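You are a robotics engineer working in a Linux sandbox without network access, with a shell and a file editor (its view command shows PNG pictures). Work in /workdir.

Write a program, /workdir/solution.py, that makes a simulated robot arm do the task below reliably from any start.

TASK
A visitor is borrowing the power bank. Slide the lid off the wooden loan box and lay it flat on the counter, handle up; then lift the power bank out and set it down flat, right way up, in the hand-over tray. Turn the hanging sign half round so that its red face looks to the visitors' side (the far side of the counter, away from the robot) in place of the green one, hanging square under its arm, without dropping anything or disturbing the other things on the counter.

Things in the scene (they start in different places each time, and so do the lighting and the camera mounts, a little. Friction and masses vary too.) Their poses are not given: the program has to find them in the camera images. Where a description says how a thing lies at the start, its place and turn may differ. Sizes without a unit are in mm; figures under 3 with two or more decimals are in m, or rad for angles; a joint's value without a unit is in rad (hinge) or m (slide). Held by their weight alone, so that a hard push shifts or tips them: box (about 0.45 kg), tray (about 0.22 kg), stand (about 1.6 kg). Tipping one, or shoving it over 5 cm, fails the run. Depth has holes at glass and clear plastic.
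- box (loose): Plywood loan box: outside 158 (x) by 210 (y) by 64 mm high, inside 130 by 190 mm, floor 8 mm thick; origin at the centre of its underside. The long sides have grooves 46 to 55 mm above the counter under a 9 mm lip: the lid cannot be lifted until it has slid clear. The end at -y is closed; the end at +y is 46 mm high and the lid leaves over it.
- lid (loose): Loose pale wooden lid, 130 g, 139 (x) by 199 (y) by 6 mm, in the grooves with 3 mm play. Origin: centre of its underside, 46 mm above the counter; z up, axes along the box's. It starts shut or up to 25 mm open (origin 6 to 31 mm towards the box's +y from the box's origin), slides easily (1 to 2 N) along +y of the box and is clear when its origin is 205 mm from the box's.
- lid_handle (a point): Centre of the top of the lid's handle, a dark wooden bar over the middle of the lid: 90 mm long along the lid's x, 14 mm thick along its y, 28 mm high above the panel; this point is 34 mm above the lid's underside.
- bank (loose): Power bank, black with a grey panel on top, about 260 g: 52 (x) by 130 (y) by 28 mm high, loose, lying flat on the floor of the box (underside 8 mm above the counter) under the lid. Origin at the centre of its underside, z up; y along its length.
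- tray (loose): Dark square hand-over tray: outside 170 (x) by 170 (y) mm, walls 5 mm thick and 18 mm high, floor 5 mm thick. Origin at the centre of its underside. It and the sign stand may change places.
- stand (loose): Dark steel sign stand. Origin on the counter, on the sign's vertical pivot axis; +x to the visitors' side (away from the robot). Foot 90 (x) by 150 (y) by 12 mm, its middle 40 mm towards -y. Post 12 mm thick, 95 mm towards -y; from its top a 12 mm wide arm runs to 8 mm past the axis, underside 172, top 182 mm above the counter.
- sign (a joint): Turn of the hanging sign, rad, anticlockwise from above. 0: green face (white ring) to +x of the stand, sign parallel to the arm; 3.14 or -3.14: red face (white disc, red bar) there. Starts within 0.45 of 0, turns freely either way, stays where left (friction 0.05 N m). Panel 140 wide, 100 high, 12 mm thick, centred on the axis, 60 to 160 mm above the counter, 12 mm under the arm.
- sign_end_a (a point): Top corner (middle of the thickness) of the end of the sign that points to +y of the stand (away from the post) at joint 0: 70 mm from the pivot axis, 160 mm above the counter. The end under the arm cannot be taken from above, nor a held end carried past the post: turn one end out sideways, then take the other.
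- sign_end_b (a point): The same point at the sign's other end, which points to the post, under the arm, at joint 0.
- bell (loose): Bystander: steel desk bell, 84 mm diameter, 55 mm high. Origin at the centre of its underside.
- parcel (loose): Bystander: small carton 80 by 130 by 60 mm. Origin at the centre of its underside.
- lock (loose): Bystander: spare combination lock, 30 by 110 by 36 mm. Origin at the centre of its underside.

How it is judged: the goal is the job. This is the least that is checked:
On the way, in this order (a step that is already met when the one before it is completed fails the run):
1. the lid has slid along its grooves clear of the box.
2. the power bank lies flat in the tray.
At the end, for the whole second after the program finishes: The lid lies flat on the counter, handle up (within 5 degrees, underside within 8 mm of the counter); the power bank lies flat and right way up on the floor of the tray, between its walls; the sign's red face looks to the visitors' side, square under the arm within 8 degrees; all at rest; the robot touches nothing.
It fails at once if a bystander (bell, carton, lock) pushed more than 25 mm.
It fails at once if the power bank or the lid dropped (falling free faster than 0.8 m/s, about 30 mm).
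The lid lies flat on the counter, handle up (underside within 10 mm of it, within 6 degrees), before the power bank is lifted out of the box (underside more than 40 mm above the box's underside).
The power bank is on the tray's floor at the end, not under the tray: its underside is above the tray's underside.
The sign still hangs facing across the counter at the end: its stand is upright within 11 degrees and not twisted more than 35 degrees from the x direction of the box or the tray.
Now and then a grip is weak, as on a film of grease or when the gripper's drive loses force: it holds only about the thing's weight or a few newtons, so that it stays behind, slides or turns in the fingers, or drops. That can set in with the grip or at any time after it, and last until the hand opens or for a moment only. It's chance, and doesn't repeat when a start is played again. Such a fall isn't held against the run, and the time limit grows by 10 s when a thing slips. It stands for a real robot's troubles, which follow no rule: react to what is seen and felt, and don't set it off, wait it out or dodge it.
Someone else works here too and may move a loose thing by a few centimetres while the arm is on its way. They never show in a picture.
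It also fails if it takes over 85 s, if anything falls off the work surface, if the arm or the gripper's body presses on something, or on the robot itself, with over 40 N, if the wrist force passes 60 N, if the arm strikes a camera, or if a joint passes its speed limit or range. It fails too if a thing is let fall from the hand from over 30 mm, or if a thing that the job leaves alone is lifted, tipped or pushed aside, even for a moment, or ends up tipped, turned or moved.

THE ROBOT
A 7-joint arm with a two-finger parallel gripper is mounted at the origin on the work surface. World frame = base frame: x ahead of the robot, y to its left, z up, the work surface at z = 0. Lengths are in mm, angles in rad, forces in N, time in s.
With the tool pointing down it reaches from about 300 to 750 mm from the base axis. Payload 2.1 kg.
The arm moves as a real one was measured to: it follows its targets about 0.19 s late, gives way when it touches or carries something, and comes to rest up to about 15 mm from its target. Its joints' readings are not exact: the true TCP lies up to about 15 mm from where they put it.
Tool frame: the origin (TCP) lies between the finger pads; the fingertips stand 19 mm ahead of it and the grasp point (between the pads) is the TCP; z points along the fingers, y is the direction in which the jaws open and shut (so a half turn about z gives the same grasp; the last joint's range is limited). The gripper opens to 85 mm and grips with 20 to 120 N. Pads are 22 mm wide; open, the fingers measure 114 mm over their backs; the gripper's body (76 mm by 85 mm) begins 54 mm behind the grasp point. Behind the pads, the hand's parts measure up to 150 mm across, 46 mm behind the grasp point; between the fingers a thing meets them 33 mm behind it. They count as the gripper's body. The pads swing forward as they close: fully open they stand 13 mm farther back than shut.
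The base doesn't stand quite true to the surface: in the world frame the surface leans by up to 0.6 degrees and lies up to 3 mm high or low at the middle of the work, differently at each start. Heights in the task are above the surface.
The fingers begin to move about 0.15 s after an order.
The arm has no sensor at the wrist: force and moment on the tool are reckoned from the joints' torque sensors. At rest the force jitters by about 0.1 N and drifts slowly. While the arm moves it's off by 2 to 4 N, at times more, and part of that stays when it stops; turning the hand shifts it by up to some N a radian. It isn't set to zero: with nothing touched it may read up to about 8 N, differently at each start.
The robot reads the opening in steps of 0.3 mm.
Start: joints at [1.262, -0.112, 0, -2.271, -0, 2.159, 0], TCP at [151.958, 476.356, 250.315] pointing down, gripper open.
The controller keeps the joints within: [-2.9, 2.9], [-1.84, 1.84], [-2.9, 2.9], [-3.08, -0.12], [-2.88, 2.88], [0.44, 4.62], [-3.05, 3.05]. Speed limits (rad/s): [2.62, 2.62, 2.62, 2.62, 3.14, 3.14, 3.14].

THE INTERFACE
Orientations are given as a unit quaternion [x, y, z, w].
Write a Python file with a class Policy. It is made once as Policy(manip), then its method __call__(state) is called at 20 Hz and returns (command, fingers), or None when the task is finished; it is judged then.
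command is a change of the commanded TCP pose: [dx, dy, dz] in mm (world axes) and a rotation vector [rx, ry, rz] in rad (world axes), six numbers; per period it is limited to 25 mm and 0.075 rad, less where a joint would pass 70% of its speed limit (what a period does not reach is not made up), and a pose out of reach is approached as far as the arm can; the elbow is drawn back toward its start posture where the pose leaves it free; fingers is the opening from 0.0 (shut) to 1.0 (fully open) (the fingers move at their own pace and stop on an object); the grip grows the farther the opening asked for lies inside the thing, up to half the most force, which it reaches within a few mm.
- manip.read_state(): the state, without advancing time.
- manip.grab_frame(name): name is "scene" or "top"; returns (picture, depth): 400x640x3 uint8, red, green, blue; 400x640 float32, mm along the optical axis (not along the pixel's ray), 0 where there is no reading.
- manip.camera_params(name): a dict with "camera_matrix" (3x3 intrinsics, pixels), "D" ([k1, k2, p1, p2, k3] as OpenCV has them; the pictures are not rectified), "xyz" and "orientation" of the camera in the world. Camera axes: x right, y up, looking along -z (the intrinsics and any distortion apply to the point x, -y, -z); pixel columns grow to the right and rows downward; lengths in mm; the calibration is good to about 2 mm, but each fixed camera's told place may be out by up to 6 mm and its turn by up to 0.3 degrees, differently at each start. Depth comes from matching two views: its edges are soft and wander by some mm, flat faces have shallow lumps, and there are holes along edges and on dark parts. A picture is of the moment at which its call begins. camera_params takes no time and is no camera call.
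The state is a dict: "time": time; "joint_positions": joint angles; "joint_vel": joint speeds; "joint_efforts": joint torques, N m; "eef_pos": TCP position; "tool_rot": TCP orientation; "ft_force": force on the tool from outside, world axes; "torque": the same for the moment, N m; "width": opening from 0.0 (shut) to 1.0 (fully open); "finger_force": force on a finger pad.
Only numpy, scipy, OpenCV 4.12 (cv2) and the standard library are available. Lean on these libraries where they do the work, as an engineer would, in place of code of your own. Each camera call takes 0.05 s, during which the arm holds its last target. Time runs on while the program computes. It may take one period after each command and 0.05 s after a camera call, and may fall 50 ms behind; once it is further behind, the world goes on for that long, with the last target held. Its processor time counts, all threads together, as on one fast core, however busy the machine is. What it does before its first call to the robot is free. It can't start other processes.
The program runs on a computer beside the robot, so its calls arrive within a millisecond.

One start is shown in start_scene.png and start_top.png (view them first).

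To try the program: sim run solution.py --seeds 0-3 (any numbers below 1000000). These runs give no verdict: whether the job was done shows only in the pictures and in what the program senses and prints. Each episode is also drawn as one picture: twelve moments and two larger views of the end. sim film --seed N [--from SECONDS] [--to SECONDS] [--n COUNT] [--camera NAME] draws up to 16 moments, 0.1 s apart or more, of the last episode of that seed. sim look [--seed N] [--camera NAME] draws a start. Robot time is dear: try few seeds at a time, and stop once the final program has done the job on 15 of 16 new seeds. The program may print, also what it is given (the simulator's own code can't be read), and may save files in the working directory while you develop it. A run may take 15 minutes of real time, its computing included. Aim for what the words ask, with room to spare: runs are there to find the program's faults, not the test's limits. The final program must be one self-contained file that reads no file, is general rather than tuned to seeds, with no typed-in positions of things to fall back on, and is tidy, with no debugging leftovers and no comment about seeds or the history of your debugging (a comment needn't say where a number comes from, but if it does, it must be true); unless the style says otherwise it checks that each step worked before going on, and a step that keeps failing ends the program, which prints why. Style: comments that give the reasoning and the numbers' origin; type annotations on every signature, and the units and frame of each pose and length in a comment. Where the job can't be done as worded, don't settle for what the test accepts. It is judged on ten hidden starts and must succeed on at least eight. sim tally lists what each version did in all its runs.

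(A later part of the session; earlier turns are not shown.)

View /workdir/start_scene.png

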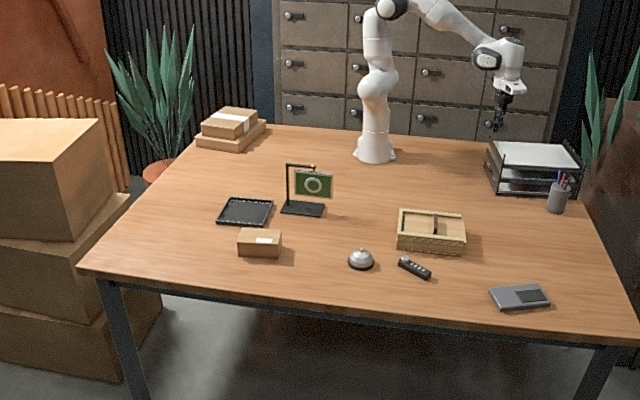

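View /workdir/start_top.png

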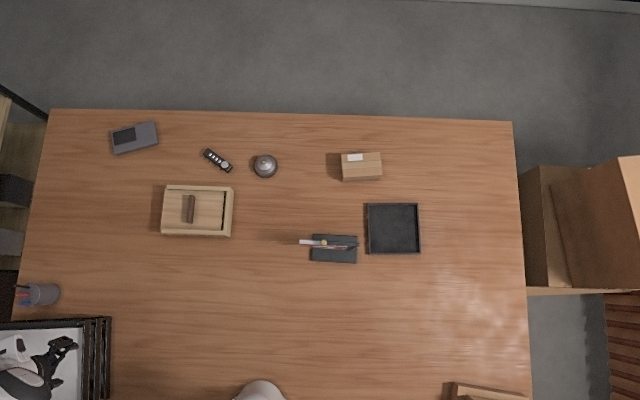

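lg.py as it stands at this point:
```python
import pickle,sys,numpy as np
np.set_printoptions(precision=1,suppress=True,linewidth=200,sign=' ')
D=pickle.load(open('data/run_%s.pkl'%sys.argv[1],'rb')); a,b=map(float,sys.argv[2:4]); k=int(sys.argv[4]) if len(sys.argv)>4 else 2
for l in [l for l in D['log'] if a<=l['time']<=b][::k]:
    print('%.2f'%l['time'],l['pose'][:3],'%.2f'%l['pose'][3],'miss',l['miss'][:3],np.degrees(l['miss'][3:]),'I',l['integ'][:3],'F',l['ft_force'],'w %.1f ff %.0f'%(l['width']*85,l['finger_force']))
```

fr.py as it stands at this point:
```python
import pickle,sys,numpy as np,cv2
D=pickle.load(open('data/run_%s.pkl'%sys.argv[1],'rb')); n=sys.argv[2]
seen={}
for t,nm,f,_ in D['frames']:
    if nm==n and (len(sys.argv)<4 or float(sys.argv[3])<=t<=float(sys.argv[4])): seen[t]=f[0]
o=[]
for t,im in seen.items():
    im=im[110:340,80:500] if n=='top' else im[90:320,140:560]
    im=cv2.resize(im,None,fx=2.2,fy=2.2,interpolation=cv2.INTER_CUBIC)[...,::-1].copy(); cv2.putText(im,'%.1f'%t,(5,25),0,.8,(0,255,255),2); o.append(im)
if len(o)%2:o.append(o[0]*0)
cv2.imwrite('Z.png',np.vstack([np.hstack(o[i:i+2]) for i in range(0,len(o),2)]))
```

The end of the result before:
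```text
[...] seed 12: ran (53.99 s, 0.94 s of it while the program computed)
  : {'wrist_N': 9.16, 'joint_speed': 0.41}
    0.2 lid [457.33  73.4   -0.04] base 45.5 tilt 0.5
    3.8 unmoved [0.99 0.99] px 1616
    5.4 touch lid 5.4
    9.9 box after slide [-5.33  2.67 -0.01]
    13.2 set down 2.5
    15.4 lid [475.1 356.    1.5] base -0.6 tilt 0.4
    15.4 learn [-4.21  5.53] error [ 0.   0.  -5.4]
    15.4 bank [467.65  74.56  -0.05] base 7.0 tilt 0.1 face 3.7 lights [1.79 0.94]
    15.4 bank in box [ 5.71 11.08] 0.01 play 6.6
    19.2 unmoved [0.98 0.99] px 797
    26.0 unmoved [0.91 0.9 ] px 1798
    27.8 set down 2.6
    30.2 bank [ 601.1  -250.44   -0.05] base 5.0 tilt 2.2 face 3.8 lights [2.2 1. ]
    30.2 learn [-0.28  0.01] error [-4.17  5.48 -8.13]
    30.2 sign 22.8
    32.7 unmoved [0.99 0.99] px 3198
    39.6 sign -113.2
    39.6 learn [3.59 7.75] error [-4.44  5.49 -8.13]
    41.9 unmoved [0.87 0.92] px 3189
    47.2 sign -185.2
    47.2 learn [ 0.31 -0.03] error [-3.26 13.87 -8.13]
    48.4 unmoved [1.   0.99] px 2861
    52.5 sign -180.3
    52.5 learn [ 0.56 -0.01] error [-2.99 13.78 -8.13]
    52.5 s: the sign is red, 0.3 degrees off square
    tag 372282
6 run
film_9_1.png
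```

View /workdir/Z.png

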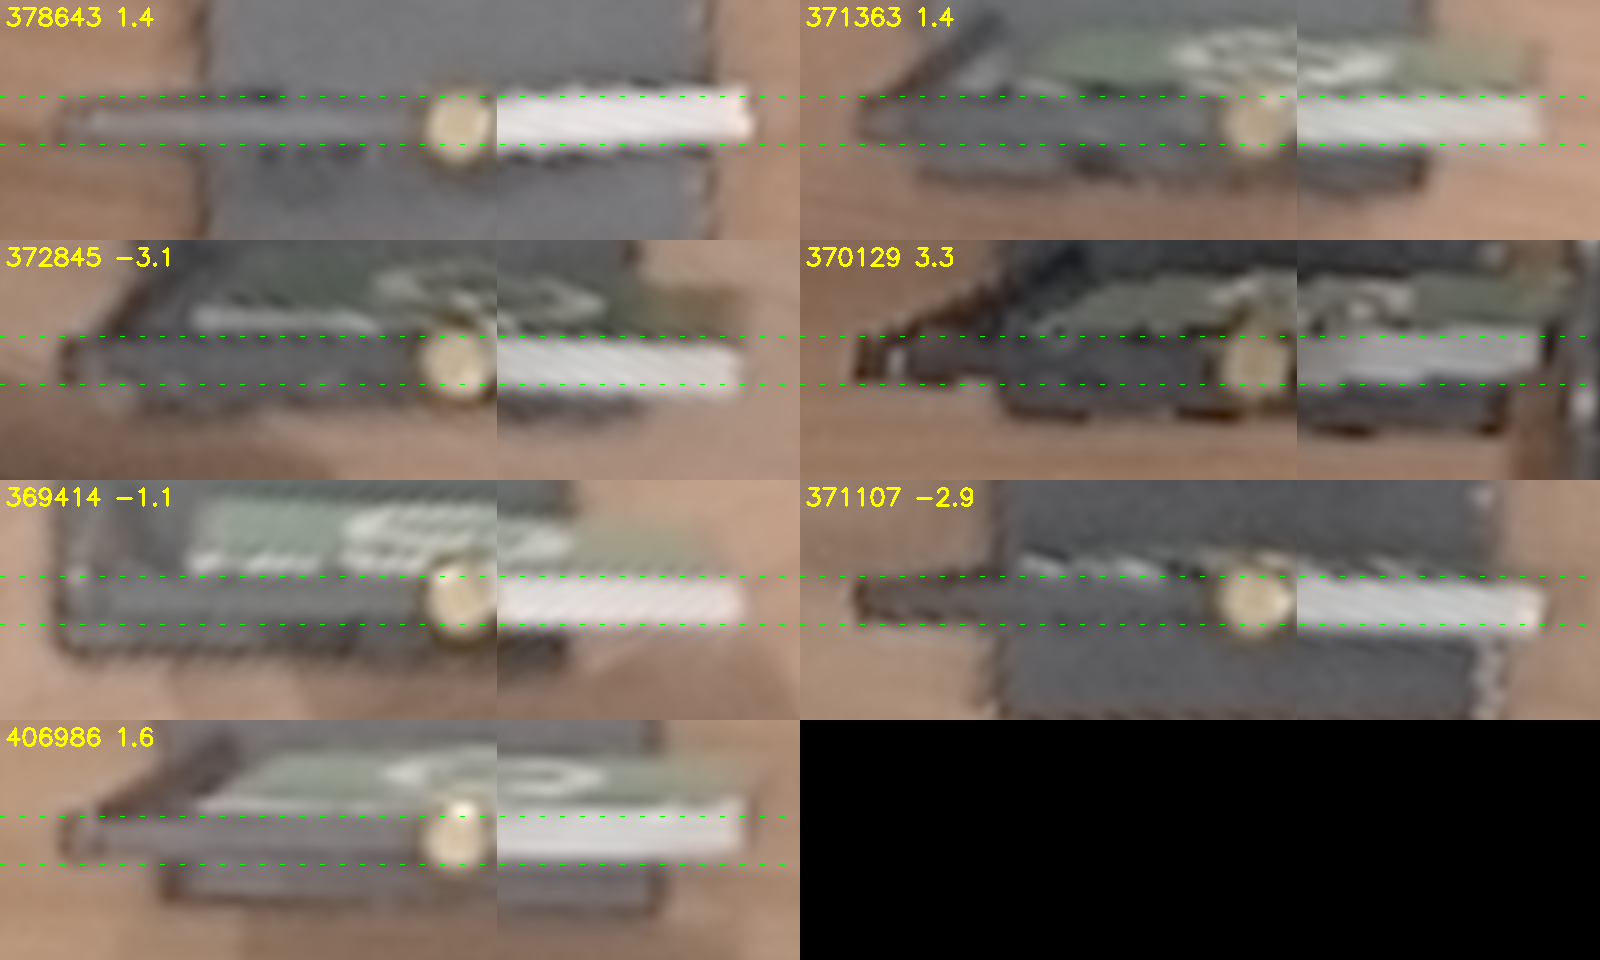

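```bash
cd /workdir; python3 lg.py 397245 18.6 28.5 6 | cut -c1-150; echo; python3 lg.py 372282 43.5 46.2 2; grep -A12 -E "seed (8|10):" last.txt | grep -E "tray|stand|box \["; python3 fr.py 397245 top 15 36
```

View /workdir/Z.png

```text
18.68 [ 557.3  255.9  104.4] 1.70 miss [-3.1 -1.5  0.7] [-0.5  0.5  0.1] I [ 0.6  4.1  4.6] F [ 3.2 -1.8 -0.4] w 65.2 ff 0
18.98 [ 556.8  257.2  104.3] 1.71 miss [-2.6 -2.8 -4.2] [-0.6  0.4 -0. ] I [-1.5  1.5  2.2] F [ 2.9 -1.5  0.1] w 65.2 ff 0
19.27 [ 552.7  254.5   91.4] 1.70 miss [ 1.5 -0.  -5.6] [-0.2 -0.6  0.1] I [-0.9  1.1 -3.8] F [ 2.6 -0.5  1.9] w 65.2 ff 0
19.57 [ 552.8  254.9   69.9] 1.71 miss [ 1.3 -0.5  0.9] [-0.1 -0.5  0. ] I [ 0.5  0.8 -3.2] F [ 2.6 -0.2  2.1] w 65.2 ff 0
19.88 [ 554.   255.1   55.8] 1.70 miss [ 0.1 -0.7  0. ] [-0.2 -0.2  0.1] I [ 0.7  0.1 -2.8] F [ 1.2  0.   2.1] w 65.2 ff 0
20.18 [ 553.9  254.9   41.6] 1.70 miss [ 0.3 -0.5 -0.6] [-0.2 -0.1  0.1] I [ 0.9 -0.3 -3.6] F [ 0.9 -0.6  2.2] w 65.2 ff 0
20.48 [ 553.   254.4   30.5] 1.71 miss [ 1.1 -0.   2.9] [-0.1 -0.1  0. ] I [ 1.9 -0.4 -1. ] F [ 1.5 -1.9  1.9] w 65.2 ff 0
20.77 [ 554.2  254.5   31.5] 1.71 miss [-0.1 -0.1  1.7] [-0.1  0.1 -0.2] I [ 2.1 -0.4  0.8] F [ 1.5 -1.5  0. ] w 50.5 ff 64
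21.07 [ 554.1  254.4   31.2] 1.71 miss [ 0.1  0.1  2.1] [-0.1  0.1 -0.3] I [ 2.2 -0.3  2.8] F [ 0.7 -1.6  0.5] w 50.5 ff 64
21.38 [ 554.8  254.6   32.7] 1.71 miss [-0.7 -0.2  9.6] [-0.1  0.2 -0.4] I [ 2.  -0.4  8.9] F [ 0.9 -1.5 -2.2] w 50.5 ff 64
21.68 [ 557.4  256.3   61.1] 1.71 miss [-3.3 -1.9  6.9] [-0.3  0.4 -0.3] I [-0.7 -1.8 16.4] F [ 1.4 -1.3 -2.8] w 50.5 ff 64
21.98 [ 555.9  255.7   98.4] 1.71 miss [-1.7 -1.3 -4.1] [-0.3  0.2 -0.1] I [-2.4 -3.1 13.1] F [ 1.6 -2.6 -1.2] w 50.5 ff 64
22.27 [ 554.4  254.6  109.7] 1.71 miss [-0.3 -0.2 -2.4] [-0.1  0.  -0. ] I [-2.7 -3.2  9.7] F [ 1.2 -2.1 -1.2] w 50.5 ff 64
22.57 [ 552.8  254.2  124.2] 1.71 miss [  1.4   0.2  11.6] [ 0.1 -0.4 -0.1] I [-1.9 -3.  15.4] F [ 2.4 -1.7 -3.7] w 50.5 ff 64
22.88 [ 555.2  255.9  190.4] 1.71 miss [-1.1 -1.8  1.9] [-0.2 -0.2 -0.1] I [-2.2 -3.7 18.4] F [ 2.  -1.7 -1.1] w 50.5 ff 64
23.18 [ 553.   243.7  245. ] 1.70 miss [-1.1 -6.  -9.2] [-0.2  0.2  0.4] I [-2.8 -6.7 13.3] F [ 2.   1.2 -0.7] w 50.5 ff 64
23.48 [ 552.2  192.7  250.4] 1.67 miss [-7.4 -5.  -5.3] [ 0.4 -0.5  1.3] I [ -6.2 -10.3   9.4] F [ 1.9  0.8 -0.5] w 50.5 ff 64
23.77 [ 540.6  125.   245.2] 1.67 miss [-4.1  3.2 -0. ] [ 0.6 -1.3  1. ] I [-8.6 -9.1  9.4] F [ 1.9  0.3 -0.8] w 50.5 ff 64
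24.07 [ 528.1   67.1  246.8] 1.67 miss [ 0.1  1.7 -1.6] [ 0.2 -0.7  0.5] I [-9.  -8.   8.8] F [ 3.5 -0.2 -1.3] w 50.5 ff 64
24.38 [ 517.5    8.   246.4] 1.66 miss [ 2.3  1.4 -1.2] [-0.1 -0.2  0.2] I [-8.  -7.4  8.1] F [ 1.2  0.6 -2.2] w 50.5 ff 64
24.68 [508.9 -51.  245.7] 1.66 miss [ 2.7  1.  -0.5] [-0.2 -0.   0.1] I [-6.7 -6.8  7.8] F [ 2.6 -0.6 -0.8] w 50.5 ff 64
24.98 [ 500.  -109.4  245.6] 1.65 miss [ 3.2 -0.  -0.4] [-0.3  0.2  0. ] I [-5.3 -6.6  7.6] F [ 3.8  1.6 -1. ] w 50.5 ff 64
25.27 [ 486.2 -166.4  245.9] 1.64 miss [ 8.7 -2.5 -0.7] [-0.3  0.6 -0.1] I [-2.  -7.4  7.3] F [ 3.2  1.1 -0.6] w 50.5 ff 64
25.57 [ 477.4 -225.7  248.4] 1.64 miss [ 9.1 -2.6 -3.2] [ 0.5  0.9 -0.3] I [ 3. -9.  6.] F [ 1.2 -0.8 -0.7] w 50.5 ff 64
25.88 [ 474.1 -288.6  246.4] 1.63 miss [ 4.1  0.9 -1.2] [ 1.6  0.7 -0.5] I [ 5.7 -8.9  5. ] F [ 2.5  0.3 -1.7] w 50.5 ff 64
26.18 [ 467.8 -347.1  245. ] 1.62 miss [ 2.1 -0.   0.2] [ 1.   0.2 -0.2] I [ 6.8 -8.7  5.1] F [ 1.7  0.7 -0.9] w 50.5 ff 64
26.48 [ 459.5 -405.4  244.9] 1.60 miss [ 2.5  1.7 -2.6] [ 0.6 -0.  -0. ] I [ 8.1 -8.3  4.3] F [ 3.2  0.2  0.1] w 50.5 ff 64
26.77 [ 455.1 -436.1  218. ] 1.60 miss [ 2.9  3.2 -6.2] [-0.4 -0.9 -0. ] I [ 9.7 -5.9  0.8] F [ 0.9 -0.3  1. ] w 50.5 ff 64
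27.07 [ 464.2 -438.8  157.6] 1.60 miss [-6.7  3.2 -2.7] [-0.4 -1.  -0.3] I [ 7.3 -4.2 -1.5] F [ 1.  -2.1  0.5] w 50.5 ff 64
27.38 [ 461.2 -437.7  105.4] 1.60 miss [-3.7  2.2  8. ] [-0.3 -0.8 -0.2] I [ 3.2 -2.4  4.6] F [ 2.6 -0.4 -1.3] w 50.5 ff 64
27.68 [ 460.5 -439.2  100. ] 1.60 miss [-2.9  3.7  5.2] [-0.2 -0.   0.1] I [ 1.1  0.9  9.9] F [ 2.1 -0.4 -0.9] w 50.5 ff 64
27.98 [ 461.7 -436.   105.4] 1.60 miss [-4.1  0.4 -0.2] [-0.5  0.6  0. ] I [-3.   1.7  9.9] F [ 1.8 -1.3 -1.4] w 50.5 ff 64
28.32 [ 458.5 -434.   105. ] 1.60 miss [-1.2 -1.8  0.2] [-0.6  0.6 -0.1] I [-4.2 -0.   9.9] F [ 2.4 -1.2 -0.8] w 50.5 ff 64

43.52 [ 359.9 -316.6  155.9] -0.44 miss [-1.7  4.2  3.1] [-0.3 -0.  -1.7] I [-0.4  4.3  1.4] F [ 2.4  1.8 -1.8] w 0.0 ff 0
43.62 [ 361.9 -311.6  154.9] -0.50 miss [-2.3  4.4  4.1] [-0.3 -0.1 -2. ] I [-1.2  5.6  2.8] F [ 0.7  1.6  0.2] w -0.0 ff 0
43.72 [ 362.9 -306.2  154.9] -0.58 miss [-1.9  4.3  4.1] [-0.4 -0.1 -1.9] I [-1.6  6.8  4. ] F [ 2.7  0.8 -1.8] w -0.0 ff 1
43.82 [ 364.2 -300.3  155.4] -0.68 miss [-1.6  3.6  3.6] [-0.3  0.  -1.7] I [-2.   7.7  4.9] F [ 2.5  1.  -1. ] w -0.0 ff 1
43.92 [ 365.7 -293.9  156.4] -0.79 miss [-1.1  2.3  2.6] [-0.2  0.1 -1.3] I [-2.2  8.1  5.4] F [ 1.6  0.2 -2.9] w -0.0 ff 1
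44.02 [ 367.6 -287.7  157.6] -0.89 miss [-0.4  1.   1.4] [-0.1  0.1 -0.9] I [-2.2  8.1  5.6] F [ 1.9  1.4 -2.8] w -0.0 ff 1
44.12 [ 369.9 -282.   158.8] -1.00 miss [ 0.3 -0.2  0.2] [-0.1  0.2 -0.6] I [-1.9  7.8  5.4] F [ 2.7  1.4 -3.1] w -0.0 ff 1
44.22 [ 372.6 -277.   159.5] -1.10 miss [ 1.  -0.9 -0.5] [ 0.   0.2 -0.4] I [-1.5  7.4  5.1] F [ 2.1  2.2 -2.9] w -0.0 ff 1
44.32 [ 375.8 -272.7  159.9] -1.20 miss [ 1.6 -1.3 -0.9] [ 0.1  0.2 -0.2] I [-0.9  7.   4.8] F [ 1.3  1.1 -1.7] w -0.0 ff 1
44.42 [ 378.9 -268.6  159.8] -1.30 miss [ 2.5 -1.9 -0.8] [ 0.1  0.2 -0.2] I [ 0.   6.3  4.6] F [ 1.4 -0.2 -0.9] w -0.0 ff 0
44.52 [ 381.7 -264.8  159.8] -1.41 miss [ 3.3 -2.6 -0.8] [ 0.1  0.1 -0. ] I [ 1.2  5.3  4.4] F [ 2.1  1.4 -0. ] w -0.0 ff 0
44.62 [ 384.  -261.6  159.8] -1.50 miss [ 3.4 -3.2 -0.8] [ 0.1  0.1  0.3] I [ 2.3  4.2  4.1] F [ 2.5  1.7  0.2] w -0.0 ff 0
44.72 [ 385.3 -259.7  159.8] -1.57 miss [ 3.3 -3.4 -0.8] [ 0.1  0.1  0.6] I [ 3.2  3.1  3.9] F [ 2.5  2.1 -1. ] w -0.0 ff 0
44.82 [ 385.6 -259.3  159.8] -1.61 miss [ 3.7 -3.1 -0.8] [ 0.1  0.1  0.9] I [ 4.4  2.3  3.6] F [ 2.8  2.3 -0.5] w -0.0 ff 0
44.92 [ 385.7 -259.3  159.8] -1.62 miss [ 4.4 -3.  -0.8] [ 0.1  0.1  1.1] I [ 6.   1.4  3.4] F [ 2.5  2.9 -1.6] w -0.0 ff 0
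45.02 [ 386.3 -259.2  160. ] -1.62 miss [ 5.  -3.1 -1. ] [ 0.2  0.1  1.1] I [ 7.7  0.4  3. ] F [ 2.8  2.8 -2.7] w -0.0 ff 0
45.12 [ 387.9 -259.4  160.3] -1.62 miss [ 4.5 -2.9 -1.3] [ 0.2  0.2  1. ] I [ 8.9 -0.5  2.5] F [ 2.3  3.6 -1.8] w -0.0 ff 0
45.22 [ 390.7 -259.7  160.5] -1.61 miss [ 3.  -2.7 -1.5] [ 0.2  0.3  0.9] I [ 9.4 -1.2  2. ] F [ 2.   3.7 -1.2] w -0.0 ff 1
45.32 [ 393.8 -260.   160.4] -1.61 miss [ 1.  -2.3 -1.4] [ 0.2  0.4  0.7] I [ 9.3 -1.8  1.6] F [ 1.5  4.3 -0.6] w -0.0 ff 1
45.42 [ 396.8 -260.6  160.2] -1.61 miss [-1.3 -1.8 -1.2] [ 0.2  0.4  0.6] I [ 8.5 -2.3  1.3] F [ 1.2  4.1 -0.2] w -0.0 ff 1
45.52 [ 397.7 -261.2  159.5] -1.61 miss [-4.8 -1.1 -0.5] [ 0.2  0.4  0.6] I [ 6.2 -2.4  1.3] F [ 2.2  3.8 -1.2] w -0.0 ff 0
45.62 [ 396.4 -263.   159.3] -1.61 miss [-7.6  0.8 -0.3] [ 0.2  0.4  0.8] I [ 3.1 -1.7  1.3] F [ 3.2  3.7 -0.8] w 0.0 ff 0
45.72 [ 395.1 -264.9  159.4] -1.62 miss [-8.7  2.8  0. ] [ 0.1  0.4  1. ] I [ 0.4 -0.4  1.3] F [ 3.5  3.7 -1.2] w 0.0 ff 0
45.82 [ 393.8 -266.   159.2] -1.61 miss [-7.8  3.9  2.7] [ 0.1  0.3  0.9] I [-1.2  0.7  2.3] F [ 4.2  3.5 -1.1] w 0.0 ff 0
45.92 [ 391.7 -265.6  160.2] -1.61 miss [-5.6  3.5  8.7] [-0.1  0.   0.7] I [-2.2  1.4  5. ] F [ 4.1  2.2 -1.9] w 0.0 ff 0
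46.02 [ 389.2 -264.5  166.3] -1.61 miss [-3.2  2.3 13.1] [-0.3 -0.3  0.5] I [-2.7  1.8  9.5] F [ 3.5  3.2 -3.7] w 0.0 ff 0
46.12 [ 388.1 -264.   178.6] -1.61 miss [-2.   1.8 11.1] [-0.3 -0.4  0.4] I [-3.1  2.3 12.9] F [ 3.7  2.1 -3.2] w 0.0 ff 0
  peaks (forces smoothed over 0.04 s; joint_speed as a share of its limit): {'wrist_N': 6.9, 'joint_speed': 0.38}; upsets: ['tray was moved 16 mm at 26.9 s']
    0.2 tray [ 453.33 -435.67    0.03] 
    0.2 sign stand [ 492.8  -163.67    0.16] 
    0.2 box [567.43 254.23   0.17] 
    0.2 box [567.43 254.23   0.17] 
    0.2 tray [ 514.8  -449.9     0.07] 
    0.2 sign stand [ 463.27 -163.57    0.04] 
    0.2 box [638.9  154.1   -0.05] 
    0.2 box [638.9  154.1   -0.05]
```

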